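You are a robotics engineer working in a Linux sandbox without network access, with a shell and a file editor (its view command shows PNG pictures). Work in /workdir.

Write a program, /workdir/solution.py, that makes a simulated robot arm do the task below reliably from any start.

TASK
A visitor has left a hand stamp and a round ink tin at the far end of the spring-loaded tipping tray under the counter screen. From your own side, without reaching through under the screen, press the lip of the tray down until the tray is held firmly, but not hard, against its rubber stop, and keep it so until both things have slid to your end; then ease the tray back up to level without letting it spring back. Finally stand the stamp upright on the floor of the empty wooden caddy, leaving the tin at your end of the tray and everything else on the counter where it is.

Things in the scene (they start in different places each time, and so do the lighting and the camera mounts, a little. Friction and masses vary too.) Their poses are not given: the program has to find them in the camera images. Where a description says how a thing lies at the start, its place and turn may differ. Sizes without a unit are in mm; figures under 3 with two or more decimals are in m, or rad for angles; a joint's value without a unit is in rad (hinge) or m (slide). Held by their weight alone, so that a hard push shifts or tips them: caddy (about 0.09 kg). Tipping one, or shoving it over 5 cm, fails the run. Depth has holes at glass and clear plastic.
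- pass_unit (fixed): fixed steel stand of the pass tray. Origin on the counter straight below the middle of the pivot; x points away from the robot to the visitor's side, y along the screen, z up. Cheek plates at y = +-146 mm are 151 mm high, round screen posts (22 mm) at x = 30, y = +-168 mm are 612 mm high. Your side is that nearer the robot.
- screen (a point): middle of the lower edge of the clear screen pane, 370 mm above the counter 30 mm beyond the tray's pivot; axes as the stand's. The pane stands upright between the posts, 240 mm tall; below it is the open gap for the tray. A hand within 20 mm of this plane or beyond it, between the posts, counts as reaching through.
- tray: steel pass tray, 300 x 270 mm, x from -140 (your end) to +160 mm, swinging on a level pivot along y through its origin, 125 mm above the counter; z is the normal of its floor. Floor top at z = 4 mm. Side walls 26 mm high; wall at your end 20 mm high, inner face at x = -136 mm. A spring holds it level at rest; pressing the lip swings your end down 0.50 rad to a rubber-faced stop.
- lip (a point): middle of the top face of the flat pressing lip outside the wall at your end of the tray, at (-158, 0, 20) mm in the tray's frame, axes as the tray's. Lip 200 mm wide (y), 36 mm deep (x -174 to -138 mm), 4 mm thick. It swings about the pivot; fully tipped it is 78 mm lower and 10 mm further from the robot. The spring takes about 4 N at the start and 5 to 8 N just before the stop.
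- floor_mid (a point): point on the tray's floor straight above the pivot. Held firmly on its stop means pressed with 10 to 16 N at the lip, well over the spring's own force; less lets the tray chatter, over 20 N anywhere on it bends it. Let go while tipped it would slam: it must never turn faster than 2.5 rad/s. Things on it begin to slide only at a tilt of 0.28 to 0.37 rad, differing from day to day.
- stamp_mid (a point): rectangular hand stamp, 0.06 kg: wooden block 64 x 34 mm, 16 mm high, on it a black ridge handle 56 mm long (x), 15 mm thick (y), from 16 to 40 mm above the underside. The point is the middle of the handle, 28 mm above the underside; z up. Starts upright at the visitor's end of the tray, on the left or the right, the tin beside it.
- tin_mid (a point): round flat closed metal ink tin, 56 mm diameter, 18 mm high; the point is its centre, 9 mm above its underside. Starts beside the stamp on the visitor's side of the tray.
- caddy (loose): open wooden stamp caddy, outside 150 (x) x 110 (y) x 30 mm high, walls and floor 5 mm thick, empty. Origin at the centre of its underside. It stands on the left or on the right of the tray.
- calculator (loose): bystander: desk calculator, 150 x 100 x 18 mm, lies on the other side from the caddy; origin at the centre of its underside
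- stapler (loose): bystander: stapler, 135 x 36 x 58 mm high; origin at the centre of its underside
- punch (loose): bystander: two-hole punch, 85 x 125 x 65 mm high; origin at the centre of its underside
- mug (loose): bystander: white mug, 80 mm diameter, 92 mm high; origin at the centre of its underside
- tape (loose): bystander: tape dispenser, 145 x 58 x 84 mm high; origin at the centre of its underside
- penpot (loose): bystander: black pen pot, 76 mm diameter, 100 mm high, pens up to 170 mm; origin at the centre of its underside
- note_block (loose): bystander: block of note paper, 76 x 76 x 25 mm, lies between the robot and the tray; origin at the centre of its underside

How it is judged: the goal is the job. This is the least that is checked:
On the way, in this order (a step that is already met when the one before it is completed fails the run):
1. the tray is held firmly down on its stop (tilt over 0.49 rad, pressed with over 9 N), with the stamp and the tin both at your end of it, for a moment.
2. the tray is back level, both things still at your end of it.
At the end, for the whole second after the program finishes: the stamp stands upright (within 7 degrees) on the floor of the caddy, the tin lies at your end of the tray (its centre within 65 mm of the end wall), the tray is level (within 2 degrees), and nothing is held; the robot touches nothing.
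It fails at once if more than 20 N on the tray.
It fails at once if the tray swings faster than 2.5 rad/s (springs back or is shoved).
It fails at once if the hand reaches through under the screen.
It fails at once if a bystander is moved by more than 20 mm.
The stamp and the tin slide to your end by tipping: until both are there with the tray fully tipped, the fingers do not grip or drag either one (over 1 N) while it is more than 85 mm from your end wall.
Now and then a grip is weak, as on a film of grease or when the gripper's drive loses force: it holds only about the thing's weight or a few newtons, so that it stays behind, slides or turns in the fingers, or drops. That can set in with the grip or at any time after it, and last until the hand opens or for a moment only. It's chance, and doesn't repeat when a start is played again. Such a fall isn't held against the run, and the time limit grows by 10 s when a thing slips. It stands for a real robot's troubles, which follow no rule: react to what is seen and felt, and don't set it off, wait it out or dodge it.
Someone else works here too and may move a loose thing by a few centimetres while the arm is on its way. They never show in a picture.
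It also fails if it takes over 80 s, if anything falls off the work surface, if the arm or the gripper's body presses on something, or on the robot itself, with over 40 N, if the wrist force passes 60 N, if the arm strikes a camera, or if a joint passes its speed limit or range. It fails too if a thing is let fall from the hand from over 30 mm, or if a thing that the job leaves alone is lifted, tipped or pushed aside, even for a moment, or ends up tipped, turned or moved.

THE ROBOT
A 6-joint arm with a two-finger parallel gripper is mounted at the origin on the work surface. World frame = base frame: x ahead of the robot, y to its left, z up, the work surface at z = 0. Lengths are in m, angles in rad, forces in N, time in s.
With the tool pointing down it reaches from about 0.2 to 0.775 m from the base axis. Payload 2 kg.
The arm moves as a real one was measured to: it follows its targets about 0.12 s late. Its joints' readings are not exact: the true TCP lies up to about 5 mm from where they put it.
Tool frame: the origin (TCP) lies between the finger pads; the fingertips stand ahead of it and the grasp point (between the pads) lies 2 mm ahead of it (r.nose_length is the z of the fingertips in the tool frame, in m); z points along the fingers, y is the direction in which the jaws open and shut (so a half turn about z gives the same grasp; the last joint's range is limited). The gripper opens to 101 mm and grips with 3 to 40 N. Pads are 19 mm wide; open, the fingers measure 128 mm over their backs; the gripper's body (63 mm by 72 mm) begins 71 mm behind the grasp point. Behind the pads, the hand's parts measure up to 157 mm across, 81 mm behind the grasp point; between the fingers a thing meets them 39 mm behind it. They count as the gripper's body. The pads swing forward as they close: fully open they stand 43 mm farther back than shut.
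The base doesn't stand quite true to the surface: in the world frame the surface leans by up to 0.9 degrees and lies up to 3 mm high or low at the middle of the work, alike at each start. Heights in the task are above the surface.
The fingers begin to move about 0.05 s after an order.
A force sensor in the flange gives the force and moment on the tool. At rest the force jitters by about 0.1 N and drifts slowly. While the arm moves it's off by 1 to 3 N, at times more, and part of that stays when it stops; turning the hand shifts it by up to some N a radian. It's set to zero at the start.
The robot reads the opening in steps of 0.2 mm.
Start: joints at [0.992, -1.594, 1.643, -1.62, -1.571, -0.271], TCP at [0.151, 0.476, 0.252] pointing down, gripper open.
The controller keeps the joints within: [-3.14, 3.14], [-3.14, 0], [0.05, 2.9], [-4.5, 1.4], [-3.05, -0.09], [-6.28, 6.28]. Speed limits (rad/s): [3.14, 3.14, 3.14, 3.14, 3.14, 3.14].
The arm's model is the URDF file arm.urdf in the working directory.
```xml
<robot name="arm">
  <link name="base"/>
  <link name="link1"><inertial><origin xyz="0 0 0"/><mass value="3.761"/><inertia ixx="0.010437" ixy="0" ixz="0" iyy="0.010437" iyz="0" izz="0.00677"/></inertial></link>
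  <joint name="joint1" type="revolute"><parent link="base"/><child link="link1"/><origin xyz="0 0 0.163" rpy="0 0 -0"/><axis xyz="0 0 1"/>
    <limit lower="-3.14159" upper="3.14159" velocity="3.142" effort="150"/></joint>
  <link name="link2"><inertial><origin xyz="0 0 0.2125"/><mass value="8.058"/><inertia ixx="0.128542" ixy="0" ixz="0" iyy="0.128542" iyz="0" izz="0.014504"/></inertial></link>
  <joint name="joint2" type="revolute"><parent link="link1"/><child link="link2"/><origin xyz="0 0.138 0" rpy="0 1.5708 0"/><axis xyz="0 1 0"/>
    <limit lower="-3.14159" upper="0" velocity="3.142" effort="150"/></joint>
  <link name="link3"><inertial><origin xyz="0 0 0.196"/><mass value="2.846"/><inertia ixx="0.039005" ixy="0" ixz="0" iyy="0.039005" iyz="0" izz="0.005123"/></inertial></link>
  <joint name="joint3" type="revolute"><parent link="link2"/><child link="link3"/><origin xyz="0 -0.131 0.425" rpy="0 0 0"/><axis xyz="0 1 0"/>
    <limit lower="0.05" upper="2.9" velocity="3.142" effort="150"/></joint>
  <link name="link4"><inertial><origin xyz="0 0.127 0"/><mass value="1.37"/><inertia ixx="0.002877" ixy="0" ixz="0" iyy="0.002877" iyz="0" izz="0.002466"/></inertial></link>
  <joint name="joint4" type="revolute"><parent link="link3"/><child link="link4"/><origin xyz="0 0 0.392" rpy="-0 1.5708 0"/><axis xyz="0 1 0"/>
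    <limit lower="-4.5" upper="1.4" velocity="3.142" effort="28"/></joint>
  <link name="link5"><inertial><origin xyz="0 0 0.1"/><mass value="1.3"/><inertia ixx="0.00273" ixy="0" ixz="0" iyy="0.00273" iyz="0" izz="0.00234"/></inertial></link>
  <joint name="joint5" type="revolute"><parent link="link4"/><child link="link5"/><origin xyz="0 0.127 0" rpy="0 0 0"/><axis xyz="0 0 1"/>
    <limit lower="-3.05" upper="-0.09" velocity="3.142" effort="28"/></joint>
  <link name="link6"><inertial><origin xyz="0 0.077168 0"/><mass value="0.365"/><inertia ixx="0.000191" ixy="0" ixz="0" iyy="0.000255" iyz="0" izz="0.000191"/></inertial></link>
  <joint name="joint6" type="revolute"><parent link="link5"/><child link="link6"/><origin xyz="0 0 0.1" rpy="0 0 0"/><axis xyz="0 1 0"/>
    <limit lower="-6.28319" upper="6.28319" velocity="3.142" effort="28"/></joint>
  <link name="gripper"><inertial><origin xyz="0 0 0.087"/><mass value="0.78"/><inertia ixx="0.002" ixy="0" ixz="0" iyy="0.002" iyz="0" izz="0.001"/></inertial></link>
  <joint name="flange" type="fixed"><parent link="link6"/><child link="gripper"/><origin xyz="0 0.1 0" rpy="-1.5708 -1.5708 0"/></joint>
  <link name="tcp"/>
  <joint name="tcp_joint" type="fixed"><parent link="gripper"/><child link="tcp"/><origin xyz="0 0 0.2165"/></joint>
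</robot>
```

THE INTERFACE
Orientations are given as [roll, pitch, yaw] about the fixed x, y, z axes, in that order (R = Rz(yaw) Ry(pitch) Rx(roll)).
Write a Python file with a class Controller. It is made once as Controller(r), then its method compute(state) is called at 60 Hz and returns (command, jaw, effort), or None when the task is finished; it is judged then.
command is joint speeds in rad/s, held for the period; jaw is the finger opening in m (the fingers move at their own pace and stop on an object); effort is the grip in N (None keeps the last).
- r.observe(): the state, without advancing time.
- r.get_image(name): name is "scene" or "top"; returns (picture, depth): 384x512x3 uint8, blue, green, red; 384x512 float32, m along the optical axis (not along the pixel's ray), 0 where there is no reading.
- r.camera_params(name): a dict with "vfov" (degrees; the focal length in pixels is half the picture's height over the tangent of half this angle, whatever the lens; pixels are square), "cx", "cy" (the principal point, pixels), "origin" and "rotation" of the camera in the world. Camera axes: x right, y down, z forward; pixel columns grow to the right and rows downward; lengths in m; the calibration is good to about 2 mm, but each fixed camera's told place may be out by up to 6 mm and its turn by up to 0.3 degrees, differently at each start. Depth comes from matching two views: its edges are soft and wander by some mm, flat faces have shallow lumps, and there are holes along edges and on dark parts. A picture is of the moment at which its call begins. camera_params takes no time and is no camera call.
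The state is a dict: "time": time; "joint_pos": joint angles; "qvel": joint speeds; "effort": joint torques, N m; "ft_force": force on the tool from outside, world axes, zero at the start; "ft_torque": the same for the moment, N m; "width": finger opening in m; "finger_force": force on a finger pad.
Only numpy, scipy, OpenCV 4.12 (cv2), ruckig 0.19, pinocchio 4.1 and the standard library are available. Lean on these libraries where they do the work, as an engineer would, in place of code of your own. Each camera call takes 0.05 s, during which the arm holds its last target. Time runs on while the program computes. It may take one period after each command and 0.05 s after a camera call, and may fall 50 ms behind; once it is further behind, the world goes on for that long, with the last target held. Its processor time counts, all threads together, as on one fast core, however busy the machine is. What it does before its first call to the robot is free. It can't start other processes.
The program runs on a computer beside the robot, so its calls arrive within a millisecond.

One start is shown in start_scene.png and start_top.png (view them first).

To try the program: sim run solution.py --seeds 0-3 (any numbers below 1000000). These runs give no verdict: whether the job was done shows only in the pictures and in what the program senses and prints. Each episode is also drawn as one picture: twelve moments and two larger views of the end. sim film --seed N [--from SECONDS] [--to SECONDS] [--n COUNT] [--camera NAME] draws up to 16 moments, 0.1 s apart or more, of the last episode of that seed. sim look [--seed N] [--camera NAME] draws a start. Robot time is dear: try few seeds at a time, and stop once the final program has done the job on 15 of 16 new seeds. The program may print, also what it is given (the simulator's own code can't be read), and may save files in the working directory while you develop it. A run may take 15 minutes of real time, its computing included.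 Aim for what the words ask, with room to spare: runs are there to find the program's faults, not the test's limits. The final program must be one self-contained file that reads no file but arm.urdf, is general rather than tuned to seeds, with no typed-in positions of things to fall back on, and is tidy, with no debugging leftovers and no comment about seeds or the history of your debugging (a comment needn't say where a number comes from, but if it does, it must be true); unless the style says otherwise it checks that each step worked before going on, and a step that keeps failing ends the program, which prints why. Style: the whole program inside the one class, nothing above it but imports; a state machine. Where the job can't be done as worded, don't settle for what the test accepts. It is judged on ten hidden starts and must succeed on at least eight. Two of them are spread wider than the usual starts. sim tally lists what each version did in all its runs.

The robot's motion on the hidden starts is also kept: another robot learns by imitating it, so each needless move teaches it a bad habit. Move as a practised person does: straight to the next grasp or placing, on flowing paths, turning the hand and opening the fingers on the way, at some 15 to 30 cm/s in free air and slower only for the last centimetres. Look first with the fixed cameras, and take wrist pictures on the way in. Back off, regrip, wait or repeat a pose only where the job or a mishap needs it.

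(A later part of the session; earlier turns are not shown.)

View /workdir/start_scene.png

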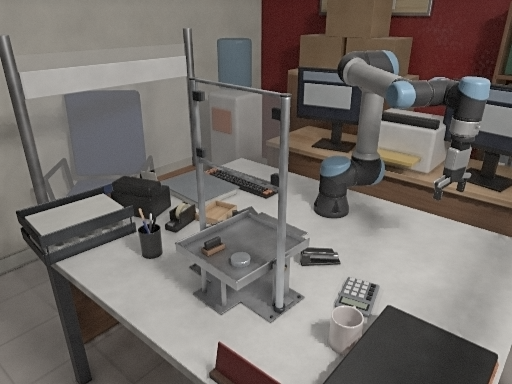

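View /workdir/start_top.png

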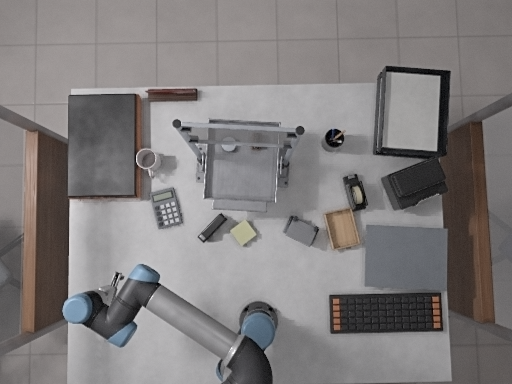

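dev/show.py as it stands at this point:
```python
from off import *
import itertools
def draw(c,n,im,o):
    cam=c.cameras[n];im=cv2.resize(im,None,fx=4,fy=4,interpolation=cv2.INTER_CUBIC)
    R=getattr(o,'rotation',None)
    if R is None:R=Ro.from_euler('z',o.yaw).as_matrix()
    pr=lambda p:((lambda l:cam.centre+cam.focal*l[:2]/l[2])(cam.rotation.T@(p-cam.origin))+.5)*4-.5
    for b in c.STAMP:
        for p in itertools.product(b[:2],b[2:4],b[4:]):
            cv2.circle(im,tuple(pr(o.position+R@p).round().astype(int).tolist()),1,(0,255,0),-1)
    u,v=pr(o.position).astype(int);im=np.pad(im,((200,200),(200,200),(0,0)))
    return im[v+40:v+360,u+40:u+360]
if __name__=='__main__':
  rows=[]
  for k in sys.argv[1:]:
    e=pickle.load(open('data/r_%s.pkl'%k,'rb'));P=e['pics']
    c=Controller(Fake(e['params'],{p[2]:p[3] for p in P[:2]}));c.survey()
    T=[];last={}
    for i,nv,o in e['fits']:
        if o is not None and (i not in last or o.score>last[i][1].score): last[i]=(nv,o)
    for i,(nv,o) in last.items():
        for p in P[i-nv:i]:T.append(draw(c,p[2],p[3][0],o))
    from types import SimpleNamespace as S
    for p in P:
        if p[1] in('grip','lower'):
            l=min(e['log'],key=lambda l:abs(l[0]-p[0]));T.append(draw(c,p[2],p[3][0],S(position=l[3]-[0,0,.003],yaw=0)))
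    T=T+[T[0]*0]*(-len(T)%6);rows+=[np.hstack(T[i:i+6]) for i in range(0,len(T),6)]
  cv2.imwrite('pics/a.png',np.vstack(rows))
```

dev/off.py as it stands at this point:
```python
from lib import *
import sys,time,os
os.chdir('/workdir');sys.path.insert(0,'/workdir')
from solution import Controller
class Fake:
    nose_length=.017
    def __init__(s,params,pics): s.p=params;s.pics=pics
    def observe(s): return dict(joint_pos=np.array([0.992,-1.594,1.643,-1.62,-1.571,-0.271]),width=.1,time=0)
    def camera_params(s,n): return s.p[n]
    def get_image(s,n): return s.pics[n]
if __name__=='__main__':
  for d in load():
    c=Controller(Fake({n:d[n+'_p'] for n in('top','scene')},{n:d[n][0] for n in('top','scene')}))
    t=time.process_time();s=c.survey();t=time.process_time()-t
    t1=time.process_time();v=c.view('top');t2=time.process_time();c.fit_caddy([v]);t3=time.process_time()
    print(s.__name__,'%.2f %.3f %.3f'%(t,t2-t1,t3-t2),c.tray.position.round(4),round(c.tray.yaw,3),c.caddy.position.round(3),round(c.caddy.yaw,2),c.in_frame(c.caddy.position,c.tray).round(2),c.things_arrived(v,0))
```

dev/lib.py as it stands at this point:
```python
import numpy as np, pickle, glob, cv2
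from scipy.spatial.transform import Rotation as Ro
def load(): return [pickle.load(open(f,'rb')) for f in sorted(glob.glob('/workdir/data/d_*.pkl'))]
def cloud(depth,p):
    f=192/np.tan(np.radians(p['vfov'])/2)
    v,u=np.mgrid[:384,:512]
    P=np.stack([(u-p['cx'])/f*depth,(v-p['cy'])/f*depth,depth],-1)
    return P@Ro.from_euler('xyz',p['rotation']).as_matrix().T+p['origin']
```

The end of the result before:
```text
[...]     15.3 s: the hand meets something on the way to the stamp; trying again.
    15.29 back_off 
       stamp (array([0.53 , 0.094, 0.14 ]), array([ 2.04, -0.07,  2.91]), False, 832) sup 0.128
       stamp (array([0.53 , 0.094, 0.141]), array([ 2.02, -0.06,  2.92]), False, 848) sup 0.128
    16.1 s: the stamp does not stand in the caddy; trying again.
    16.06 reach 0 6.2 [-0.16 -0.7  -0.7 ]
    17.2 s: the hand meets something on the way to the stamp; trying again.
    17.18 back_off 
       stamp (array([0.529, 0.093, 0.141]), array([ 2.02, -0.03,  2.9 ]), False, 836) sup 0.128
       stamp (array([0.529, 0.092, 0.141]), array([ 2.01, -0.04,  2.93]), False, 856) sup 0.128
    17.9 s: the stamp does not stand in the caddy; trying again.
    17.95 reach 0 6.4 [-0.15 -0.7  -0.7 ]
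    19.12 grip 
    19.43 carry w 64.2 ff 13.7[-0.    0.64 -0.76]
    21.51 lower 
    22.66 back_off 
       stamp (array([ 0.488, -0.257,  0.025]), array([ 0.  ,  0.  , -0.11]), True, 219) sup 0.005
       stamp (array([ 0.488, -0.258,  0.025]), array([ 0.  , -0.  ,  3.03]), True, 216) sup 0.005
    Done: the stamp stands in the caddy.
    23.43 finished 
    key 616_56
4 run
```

```bash
cd /workdir/dev; python show.py 594_-2 616_56 599_29; cat > t5.py <<'E'
from off import *
T=[]
for f in ['data/r_594_-2.pkl','data/r_616_56.pkl','data/r_599_29.pkl']+sorted(glob.glob('data/old/r_*')):
    e=pickle.load(open(f,'rb'));P=e['pics']
    c=Controller(Fake(e['params'],{p[2]:p[3] for p in P[:2]}));c.survey()
    v=c.at_start[0];w=c.window(v,c.caddy.position,.045);im=P[0][3][0]
    ws=c.window(c.at_start[1],c.caddy.position,.03)
    p=[p for p in P if p[1]=='check_level'][0];v2=c.view('top',p[3]);c.things_arrived(v2,0);w2=c.window(v2,c.last_seen,.03)
    print(f,np.median(im[w],0),v.camera.white,np.percentile(v.wood[w],[5,50,95]).round(2),np.median(c.at_start[1].wood[ws]).round(2),'stamp',np.percentile(v2.wood[w2],[10,50,70,90]).round(2))
    if len(T)<1:T.append(cv2.resize(np.hstack([im,np.dstack([np.clip(v.wood*200,0,255).astype(np.uint8)]*3)]),None,fx=1.8,fy=1.8))
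cv2.imwrite('pics/b.png',np.vstack(T))
E
python t5.py | grep -v trying
```

View /workdir/pics/a.png

View /workdir/pics/b.png

```bash
cd /workdir; sim film --seed 17 --from 10.3 --to 13.3 --n 12; ls -t pics | head -3
```

```text
0.0 s: the caddy cannot be found; trying again.
data/r_594_-2.pkl [117. 143. 161.] [169. 173. 176.] [0.24 0.52 0.6 ] 0.05 stamp [-0.13  0.13  0.21  0.5 ]
data/r_616_56.pkl [103. 126. 153.] [162. 159. 166.] [0.73 0.81 1.08] -0.27 stamp [-0.1   0.11  0.2   0.25]
data/r_599_29.pkl [132. 160. 182.] [171. 172. 172.] [0.67 0.72 0.81] 0.72 stamp [0.02 0.32 0.44 0.64]
data/old/r_574_158.pkl [109. 132. 156.] [176. 174. 179.] [0.67 0.78 0.87] 0.72 stamp [-0.04  0.21  0.32  0.44]
data/old/r_580_58.pkl [121. 145. 171.] [170. 171. 169.] [0.75 0.82 1.05] 0.83 stamp [0.01 0.26 0.35 0.47]
data/old/r_591_-45.pkl [146. 173. 206.] [179. 182. 185.] [0.65 0.74 0.9 ] 0.66 stamp [-0.03  0.19  0.3   0.45]
data/old/r_597_-102.pkl [137. 161. 187.] [177. 174. 175.] [0.68 0.74 0.82] 0.74 stamp [0.01 0.13 0.18 0.27]
data/old/r_606_25.pkl [131. 158. 182.] [176. 179. 180.] [0.65 0.72 0.83] -0.1 stamp [-0.03  0.17  0.26  0.37]
data/old/r_609_-93.pkl [148. 178. 209.] [181. 185. 187.] [0.68 0.73 1.05] 0.73 stamp [-0.01  0.23  0.34  0.63]
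data/old/r_609_28.pkl [108. 133. 162.] [169. 174. 177.] [0.75 0.81 0.89] -0.15 stamp [-0.09  0.11  0.19  0.41]
data/old/r_609_83.pkl [ 99. 119. 138.] [178. 176. 177.] [0.69 0.76 0.83] 0.28 stamp [0.01 0.12 0.17 0.22]
data/old/r_613_121.pkl [118. 146. 177.] [182. 182. 183.] [0.86 0.92 1.13] 0.81 stamp [0.02 0.19 0.27 0.37]
data/old/r_616_-10.pkl [122. 145. 168.] [169. 167. 166.] [0.7  0.79 0.88] 0.85 stamp [-0.07  0.15  0.2   0.29]
data/old/r_617_81.pkl [124. 155. 183.] [180. 180. 180.] [0.78 0.88 1.  ] 0.4 stamp [0.   0.27 0.36 0.49]
data/old/r_621_34.pkl [115. 136. 155.] [163. 160. 160.] [0.63 0.71 0.86] 0.58 stamp [-0.02  0.22  0.29  0.42]
data/old/r_622_-33.pkl [127. 152. 179.] [162. 166. 168.] [0.68 0.73 0.83] 0.69 stamp [-0.12  0.12  0.19  0.34]
data/old/r_623_84.pkl [127. 150. 168.] [165. 165. 164.] [0.59 0.64 0.71] 0.67 stamp [0.01 0.2  0.27 0.39]
data/old/r_627_-34.pkl [ 96.  119.5 142.5] [164. 165. 167.] [0.78 0.85 0.91] -0.28 stamp [-0.07  0.14  0.19  0.28]
data/old/r_634_63.pkl [100. 126. 153.] [168. 164. 165.] [0.94 0.99 1.1 ] 0.99 stamp [0.09 0.35 0.42 0.72]
```

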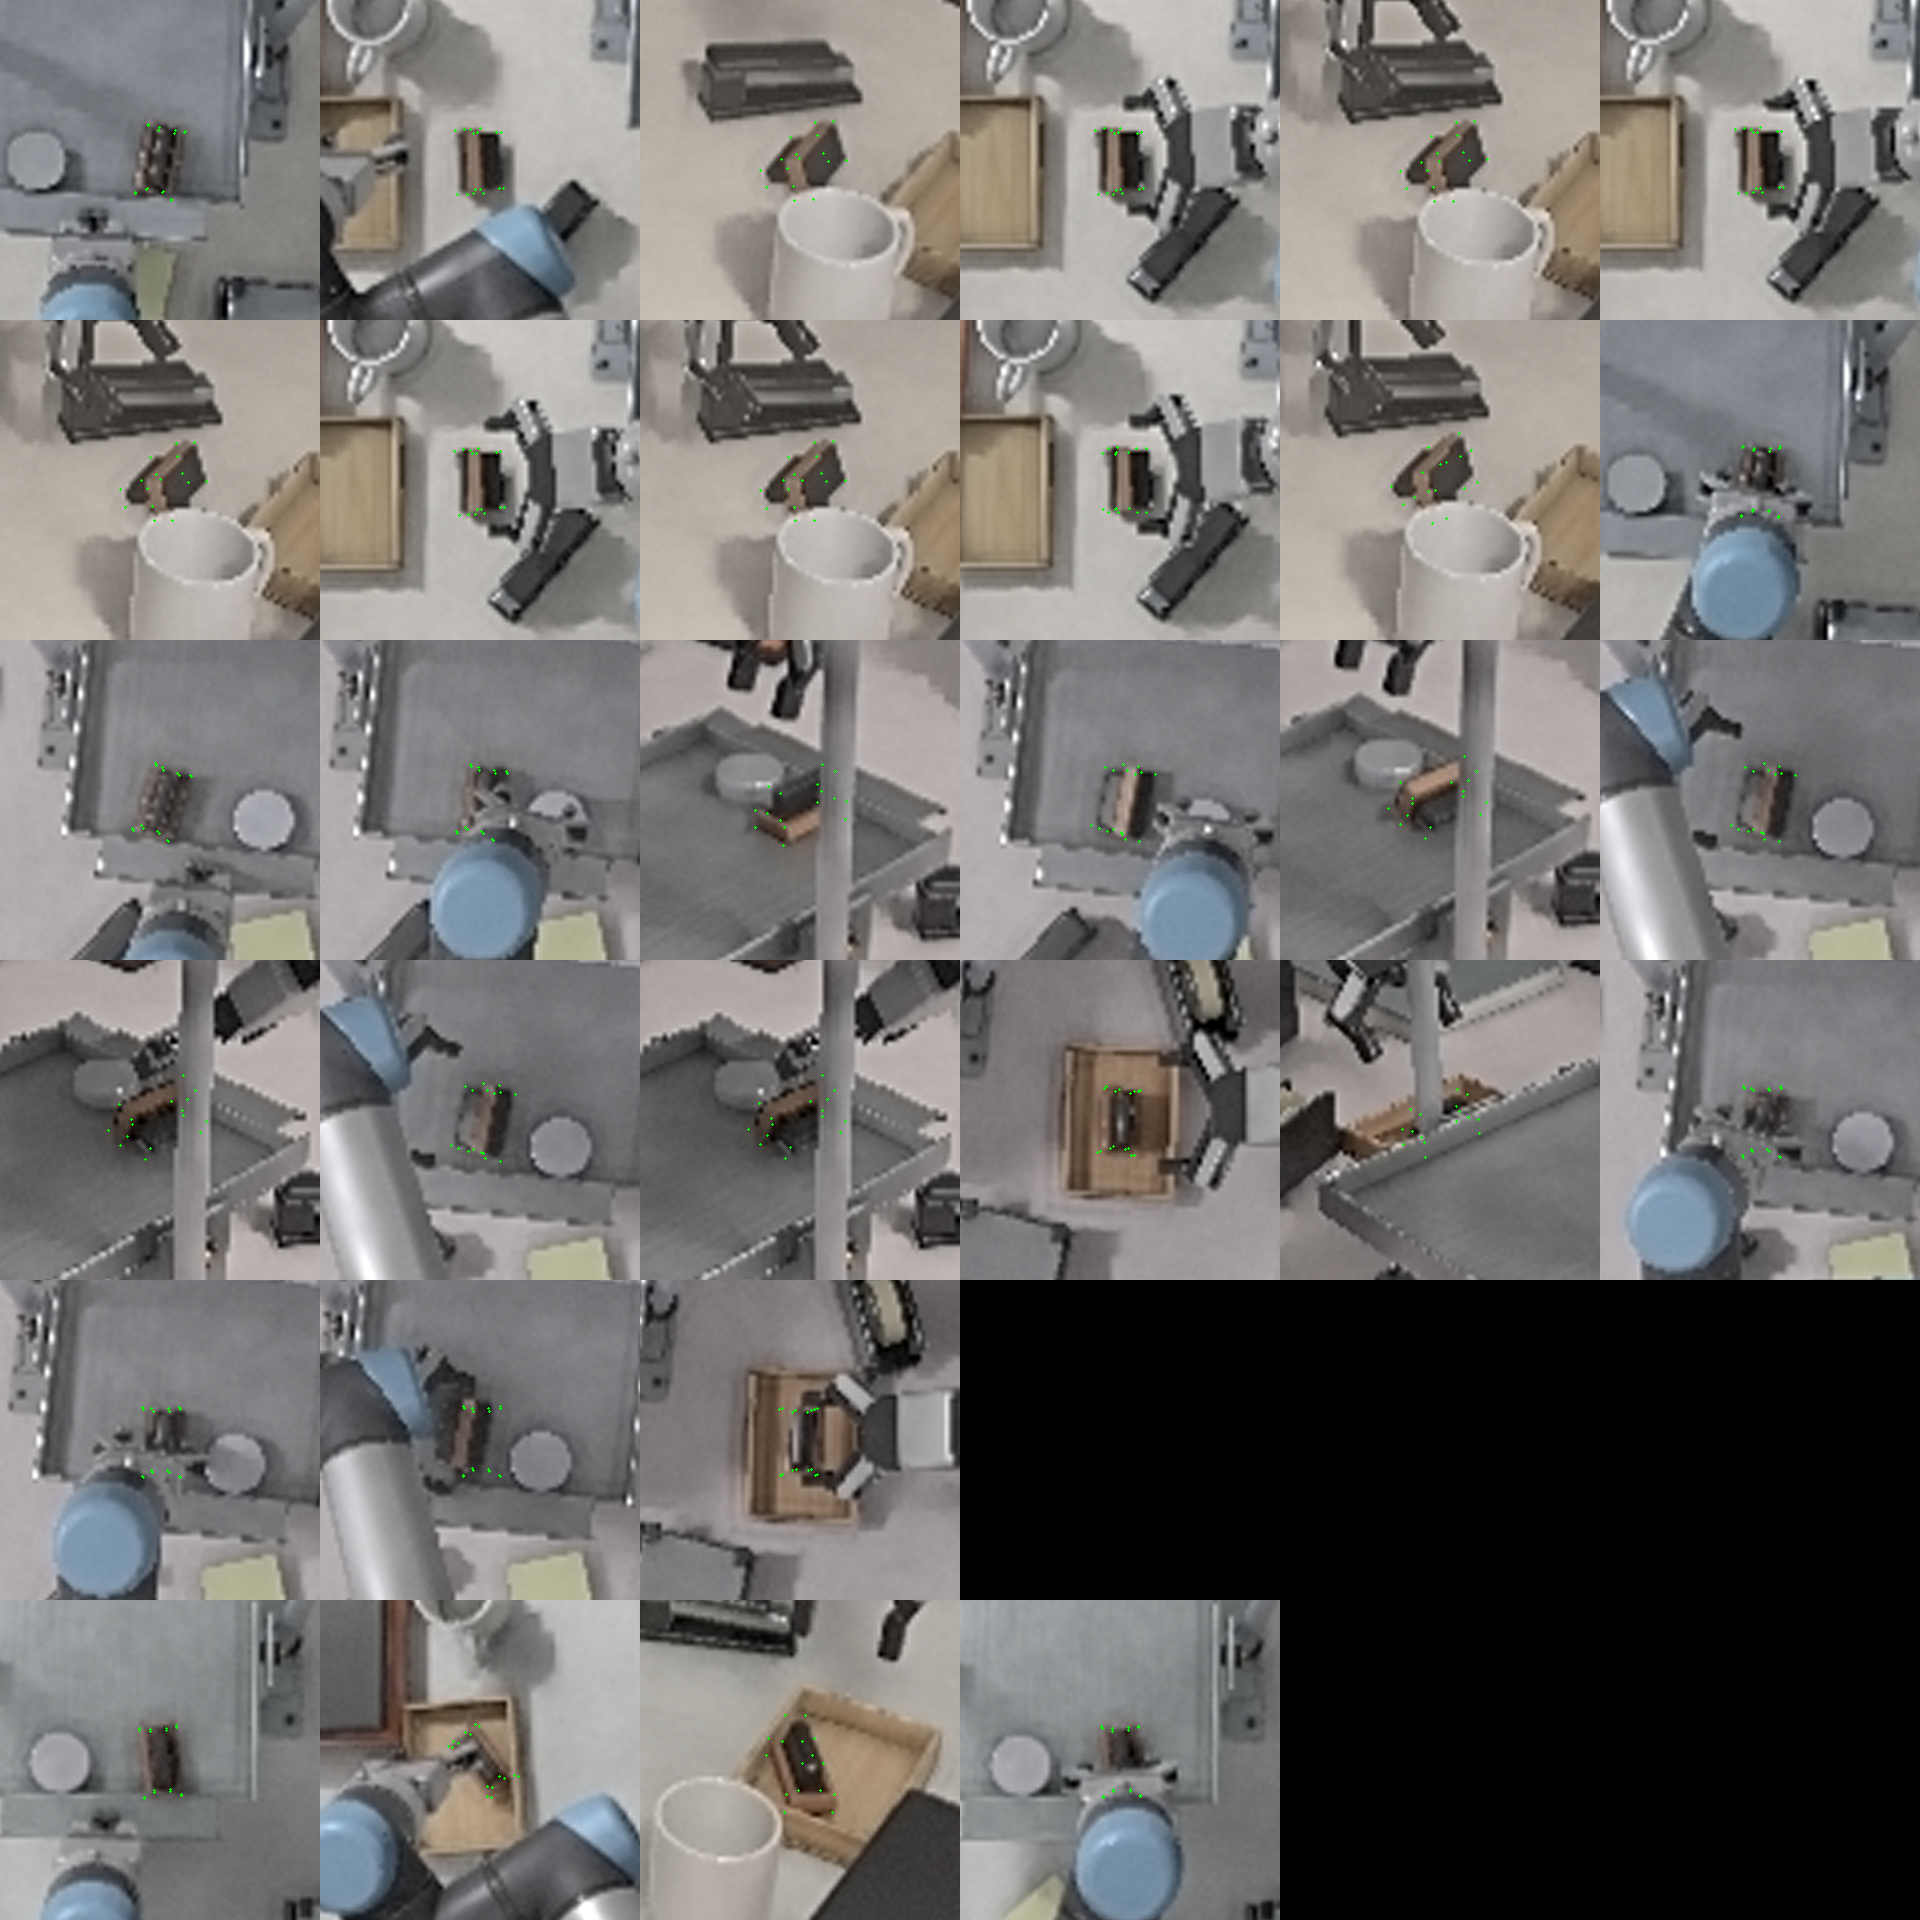

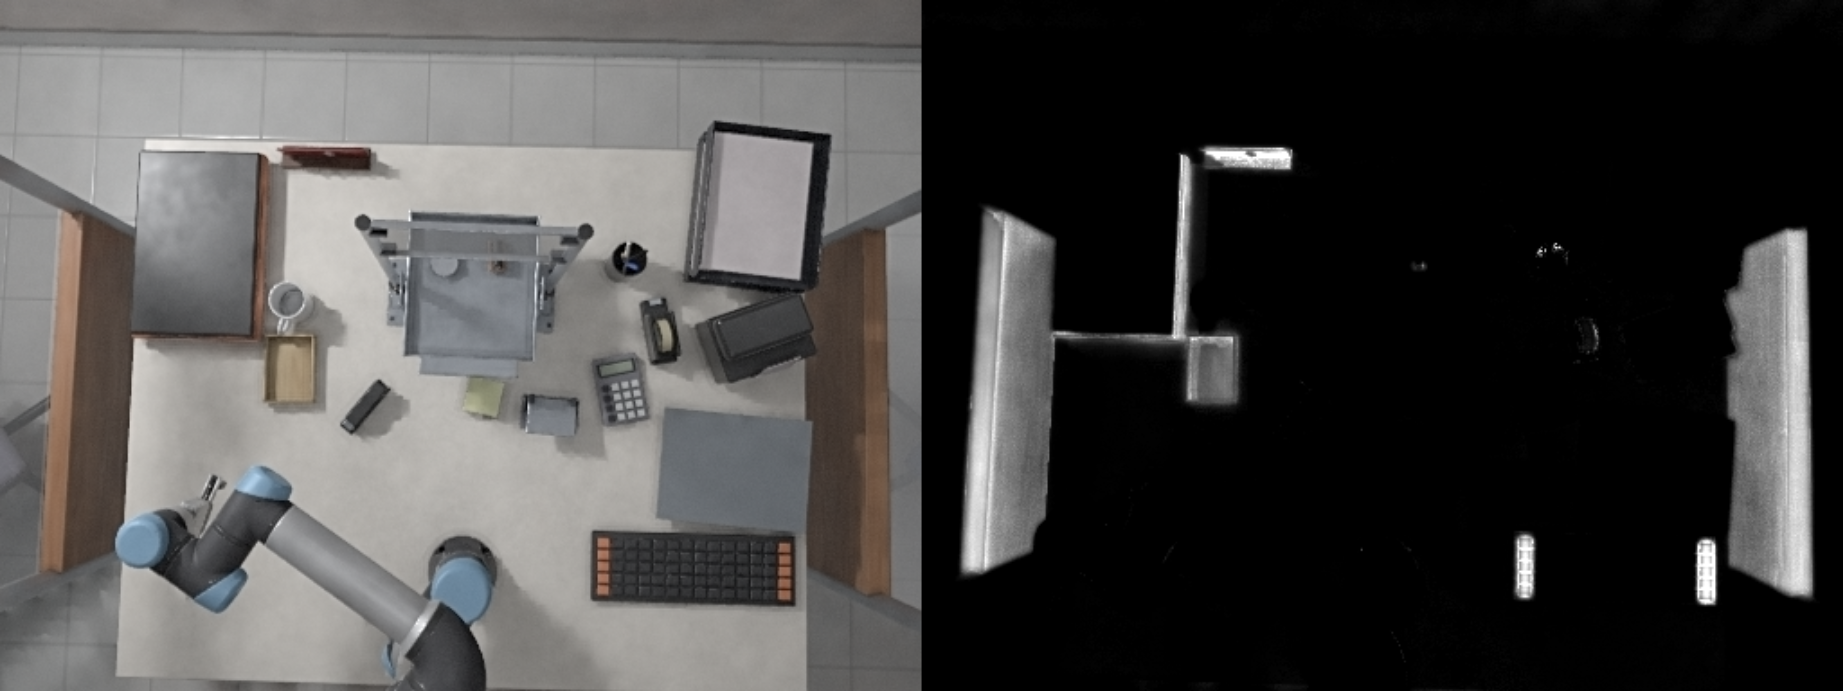

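```text
picture: /workdir/pics/part_0_17.png
part_0_17.png
b.png
a.png
```

View /workdir/pics/part_0_17.png

```bash
cd /workdir/dev; cat > t6.py <<'E'
from lib import *
import sys
np.set_printoptions(precision=1,suppress=True,linewidth=200)
for k in sys.argv[1:]:
    L=pickle.load(open('../data/r_%s.pkl'%k,'rb'))['log']
    for i in range(1,len(L)):
        if L[i][1]=='back_off' and L[i-1][1]=='reach':
            for l in L[i-4:i+14:2]:print('%.2f'%l[0],l[1],l[2]*1e3,l[3]*1e3,l[4],'%.1f %.1f'%(l[5]*1e3,l[6]))
            print()
E
python t6.py 594_-2 616_56 | head -64
```

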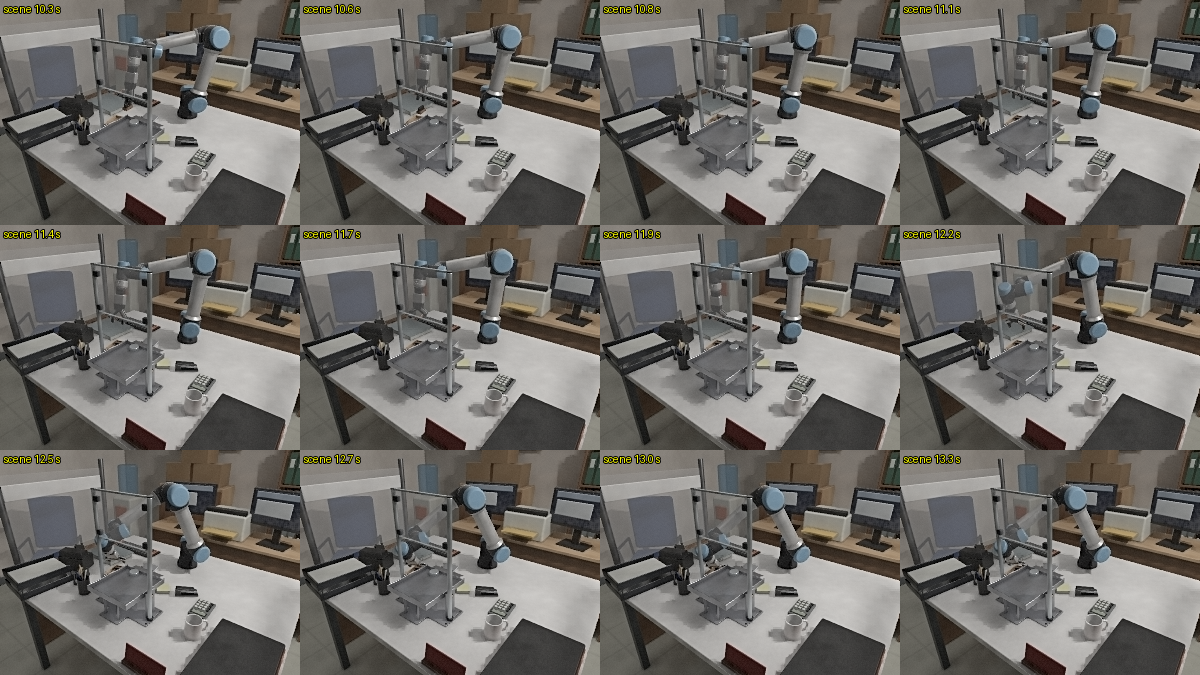

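```text
14.68 reach [427.9 309.    8.1] [428.  308.9  19.4] [-0.6  0.7  0.6] 88.0 0.0
14.72 reach [427.9 309.    7. ] [427.9 309.   16. ] [-1.4 -0.5 -0. ] 88.0 0.0
14.75 back_off [427.9 309.   12.4] [427.9 309.   13.1] [-8.8  2.7  5.7] 88.0 0.0
14.78 back_off [427.9 308.9  12.5] [427.6 309.1  10.9] [-10.7   3.3   4. ] 88.0 0.0
14.82 back_off [427.9 308.8  12.9] [427.3 309.2  10.2] [-6.   3.5  2.7] 88.0 0.0
14.85 back_off [428.  308.4  13.9] [427.3 309.2  10.7] [-6.3  4.4  4.4] 88.0 0.0
14.88 back_off [428.  307.7  15.5] [427.5 309.2  11.5] [-5.2  6.   4.5] 88.0 0.0
14.92 back_off [428.1 306.6  18. ] [427.6 309.1  12.4] [-3.6  7.5  3.8] 88.0 0.0
14.95 back_off [428.2 305.3  21.2] [427.6 308.7  13.5] [-0.6  0.8 -0.1] 88.0 0.0

16.57 reach [426.9 308.6   7.2] [426.8 308.5  19.2] [-0.2 -0.2  1. ] 88.0 0.0
16.61 reach [426.9 308.6   6.4] [426.8 308.5  15.3] [-0.7  0.  -0.1] 88.0 0.0
16.64 back_off [426.9 308.6  11.6] [426.7 308.6  12.2] [-7.6  2.6  7.8] 88.0 0.0
16.68 back_off [426.9 308.5  11.7] [426.5 308.7  10. ] [-9.7  3.5  4.2] 88.0 0.0
16.71 back_off [426.9 308.3  12.1] [426.2 308.8   9.4] [-5.2  3.6  2.8] 88.0 0.0
16.74 back_off [426.9 308.   13. ] [426.3 308.8   9.9] [-5.7  3.8  4.1] 88.0 0.0
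16.77 back_off [427.  307.3  14.7] [426.5 308.7  10.7] [-4.2  5.3  3.5] 88.0 0.0
16.81 back_off [427.  306.2  17.1] [426.6 308.6  11.6] [-3.3  6.9  3.3] 88.0 0.0
16.84 back_off [427.1 304.8  20.4] [426.7 308.2  12.6] [-0.1  0.5 -0.1] 88.0 0.0

18.43 reach [427.6 308.8   7.6] [427.6 308.7  19.1] [-0.8  0.2  0.1] 88.0 0.0
18.47 reach [427.6 308.8   6.8] [427.5 308.7  15.3] [-0.   0.5  0.8] 88.0 0.0
18.50 back_off [427.6 308.8  11.8] [427.4 308.9  12.4] [-9.2  3.5  6.2] 88.0 0.0
18.53 back_off [427.6 308.7  11.9] [427.2 309.   10.2] [-10.1   4.    4.3] 88.0 0.0
18.57 back_off [427.6 308.6  12.3] [426.9 309.    9.7] [-6.5  4.2  3.3] 88.0 0.0
18.60 back_off [427.7 308.2  13.2] [427.  309.   10.2] [-6.4  4.3  4.8] 88.0 0.0
18.63 back_off [427.7 307.5  14.9] [427.2 309.   10.9] [-5.2  6.2  4.8] 88.0 0.0
18.67 back_off [427.8 306.4  17.3] [427.3 308.9  11.8] [-3.8  7.7  4.6] 88.0 0.0
18.70 back_off [427.9 305.1  20.6] [427.3 308.6  12.9] [-0.7  1.8  0.2] 88.0 0.0

20.25 reach [427.  309.6  10. ] [427.1 309.3  26.7] [-0.3  0.8  0.4] 88.0 0.0
20.28 reach [427.  309.6   8. ] [427.  309.5  21.7] [-0.3  0.8  0.6] 88.0 0.0
20.32 back_off [427.  309.5  16.4] [426.9 309.6  17.4] [-8.4  4.4  8.4] 88.0 0.0
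20.35 back_off [427.  309.5  16.5] [426.6 309.8  14. ] [-6.   7.1  2.9] 88.0 0.0
20.38 back_off [427.  309.3  16.9] [426.3 309.8  12.9] [-1.8  1.6  1.3] 88.0 0.0
20.42 back_off [427.  308.9  17.8] [426.4 309.7  13.7] [-2.4  2.7  4.2] 88.0 0.0
20.45 back_off [427.1 308.2  19.5] [426.7 309.6  14.9] [-1.8  3.3  4.2] 88.0 0.0
20.48 back_off [427.2 307.2  21.9] [426.9 309.4  16. ] [-1.2  5.3  3.7] 88.0 0.0
20.52 back_off [427.4 305.8  25.2] [427.  309.2  17.3] [-1.8  7.   3.6] 88.0 0.0

15.22 reach [526.6  75.6 129.4] [526.6  75.6 133.9] [-1.3 -1.2  0.7] 88.0 0.0
15.26 reach [526.6  75.6 129.4] [526.5  75.5 132.3] [-0.6 -1.   0.5] 88.0 0.0
15.29 back_off [526.6  75.6 130.9] [526.6  75.5 131.2] [-0.9 -1.2  5.2] 88.0 2.5
15.32 back_off [526.6  75.6 131. ] [526.5  75.5 130.5] [-1.3 -1.   3.3] 88.0 1.6
15.36 back_off [526.6  75.8 131.5] [526.5  75.5 130.4] [-1.  -1.1  2.9] 88.0 1.3
15.39 back_off [526.7  76.2 132.4] [526.5  75.5 130.6] [-1.4 -1.3  3. ] 88.0 1.3
15.43 back_off [526.9  76.8 134. ] [526.5  75.6 130.9] [-1.4 -1.7  3. ] 88.0 1.3
15.46 back_off [527.1  77.9 136.5] [526.6  75.8 131.5] [-1.  -2.6  1.6] 88.0 0.8
15.49 back_off [527.4  79.2 139.8] [526.6  76.1 132.2] [-0.2 -1.4 -0.1] 88.0 0.0

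17.12 reach [525.7  75.4 129. ] [525.6  75.4 134.9] [-1.5 -2.1 -0.1] 88.0 0.0
17.15 reach [525.7  75.4 128.9] [525.6  75.4 132.7] [-0.3 -1.7 -0. ] 88.0 0.0
17.18 back_off [525.7  75.4 130.9] [525.6  75.3 131.1] [-0.6 -0.3  5.5] 88.0 2.9
17.22 back_off [525.8  75.5 131. ] [525.6  75.4 130.4] [-2.2 -0.5  3.1] 88.0 1.5
17.25 back_off [525.8  75.6 131.5] [525.6  75.4 130.1] [-1.5 -0.7  2.5] 88.0 1.2
17.28 back_off [525.9  76.  132.4] [525.6  75.4 130.4] [-1.9 -1.2  3. ] 88.0 1.3
17.32 back_off [526.   76.7 134. ] [525.7  75.5 130.8] [-1.7 -2.   2.6] 88.0 1.3
17.35 back_off [526.3  77.7 136.5] [525.7  75.6 131.4] [-1.3 -2.4  1.6] 88.0 1.1
17.38 back_off [526.6  79.1 139.8] [525.8  75.9 132.2] [-1.4 -1.6 -0.7] 88.0 0.0
```

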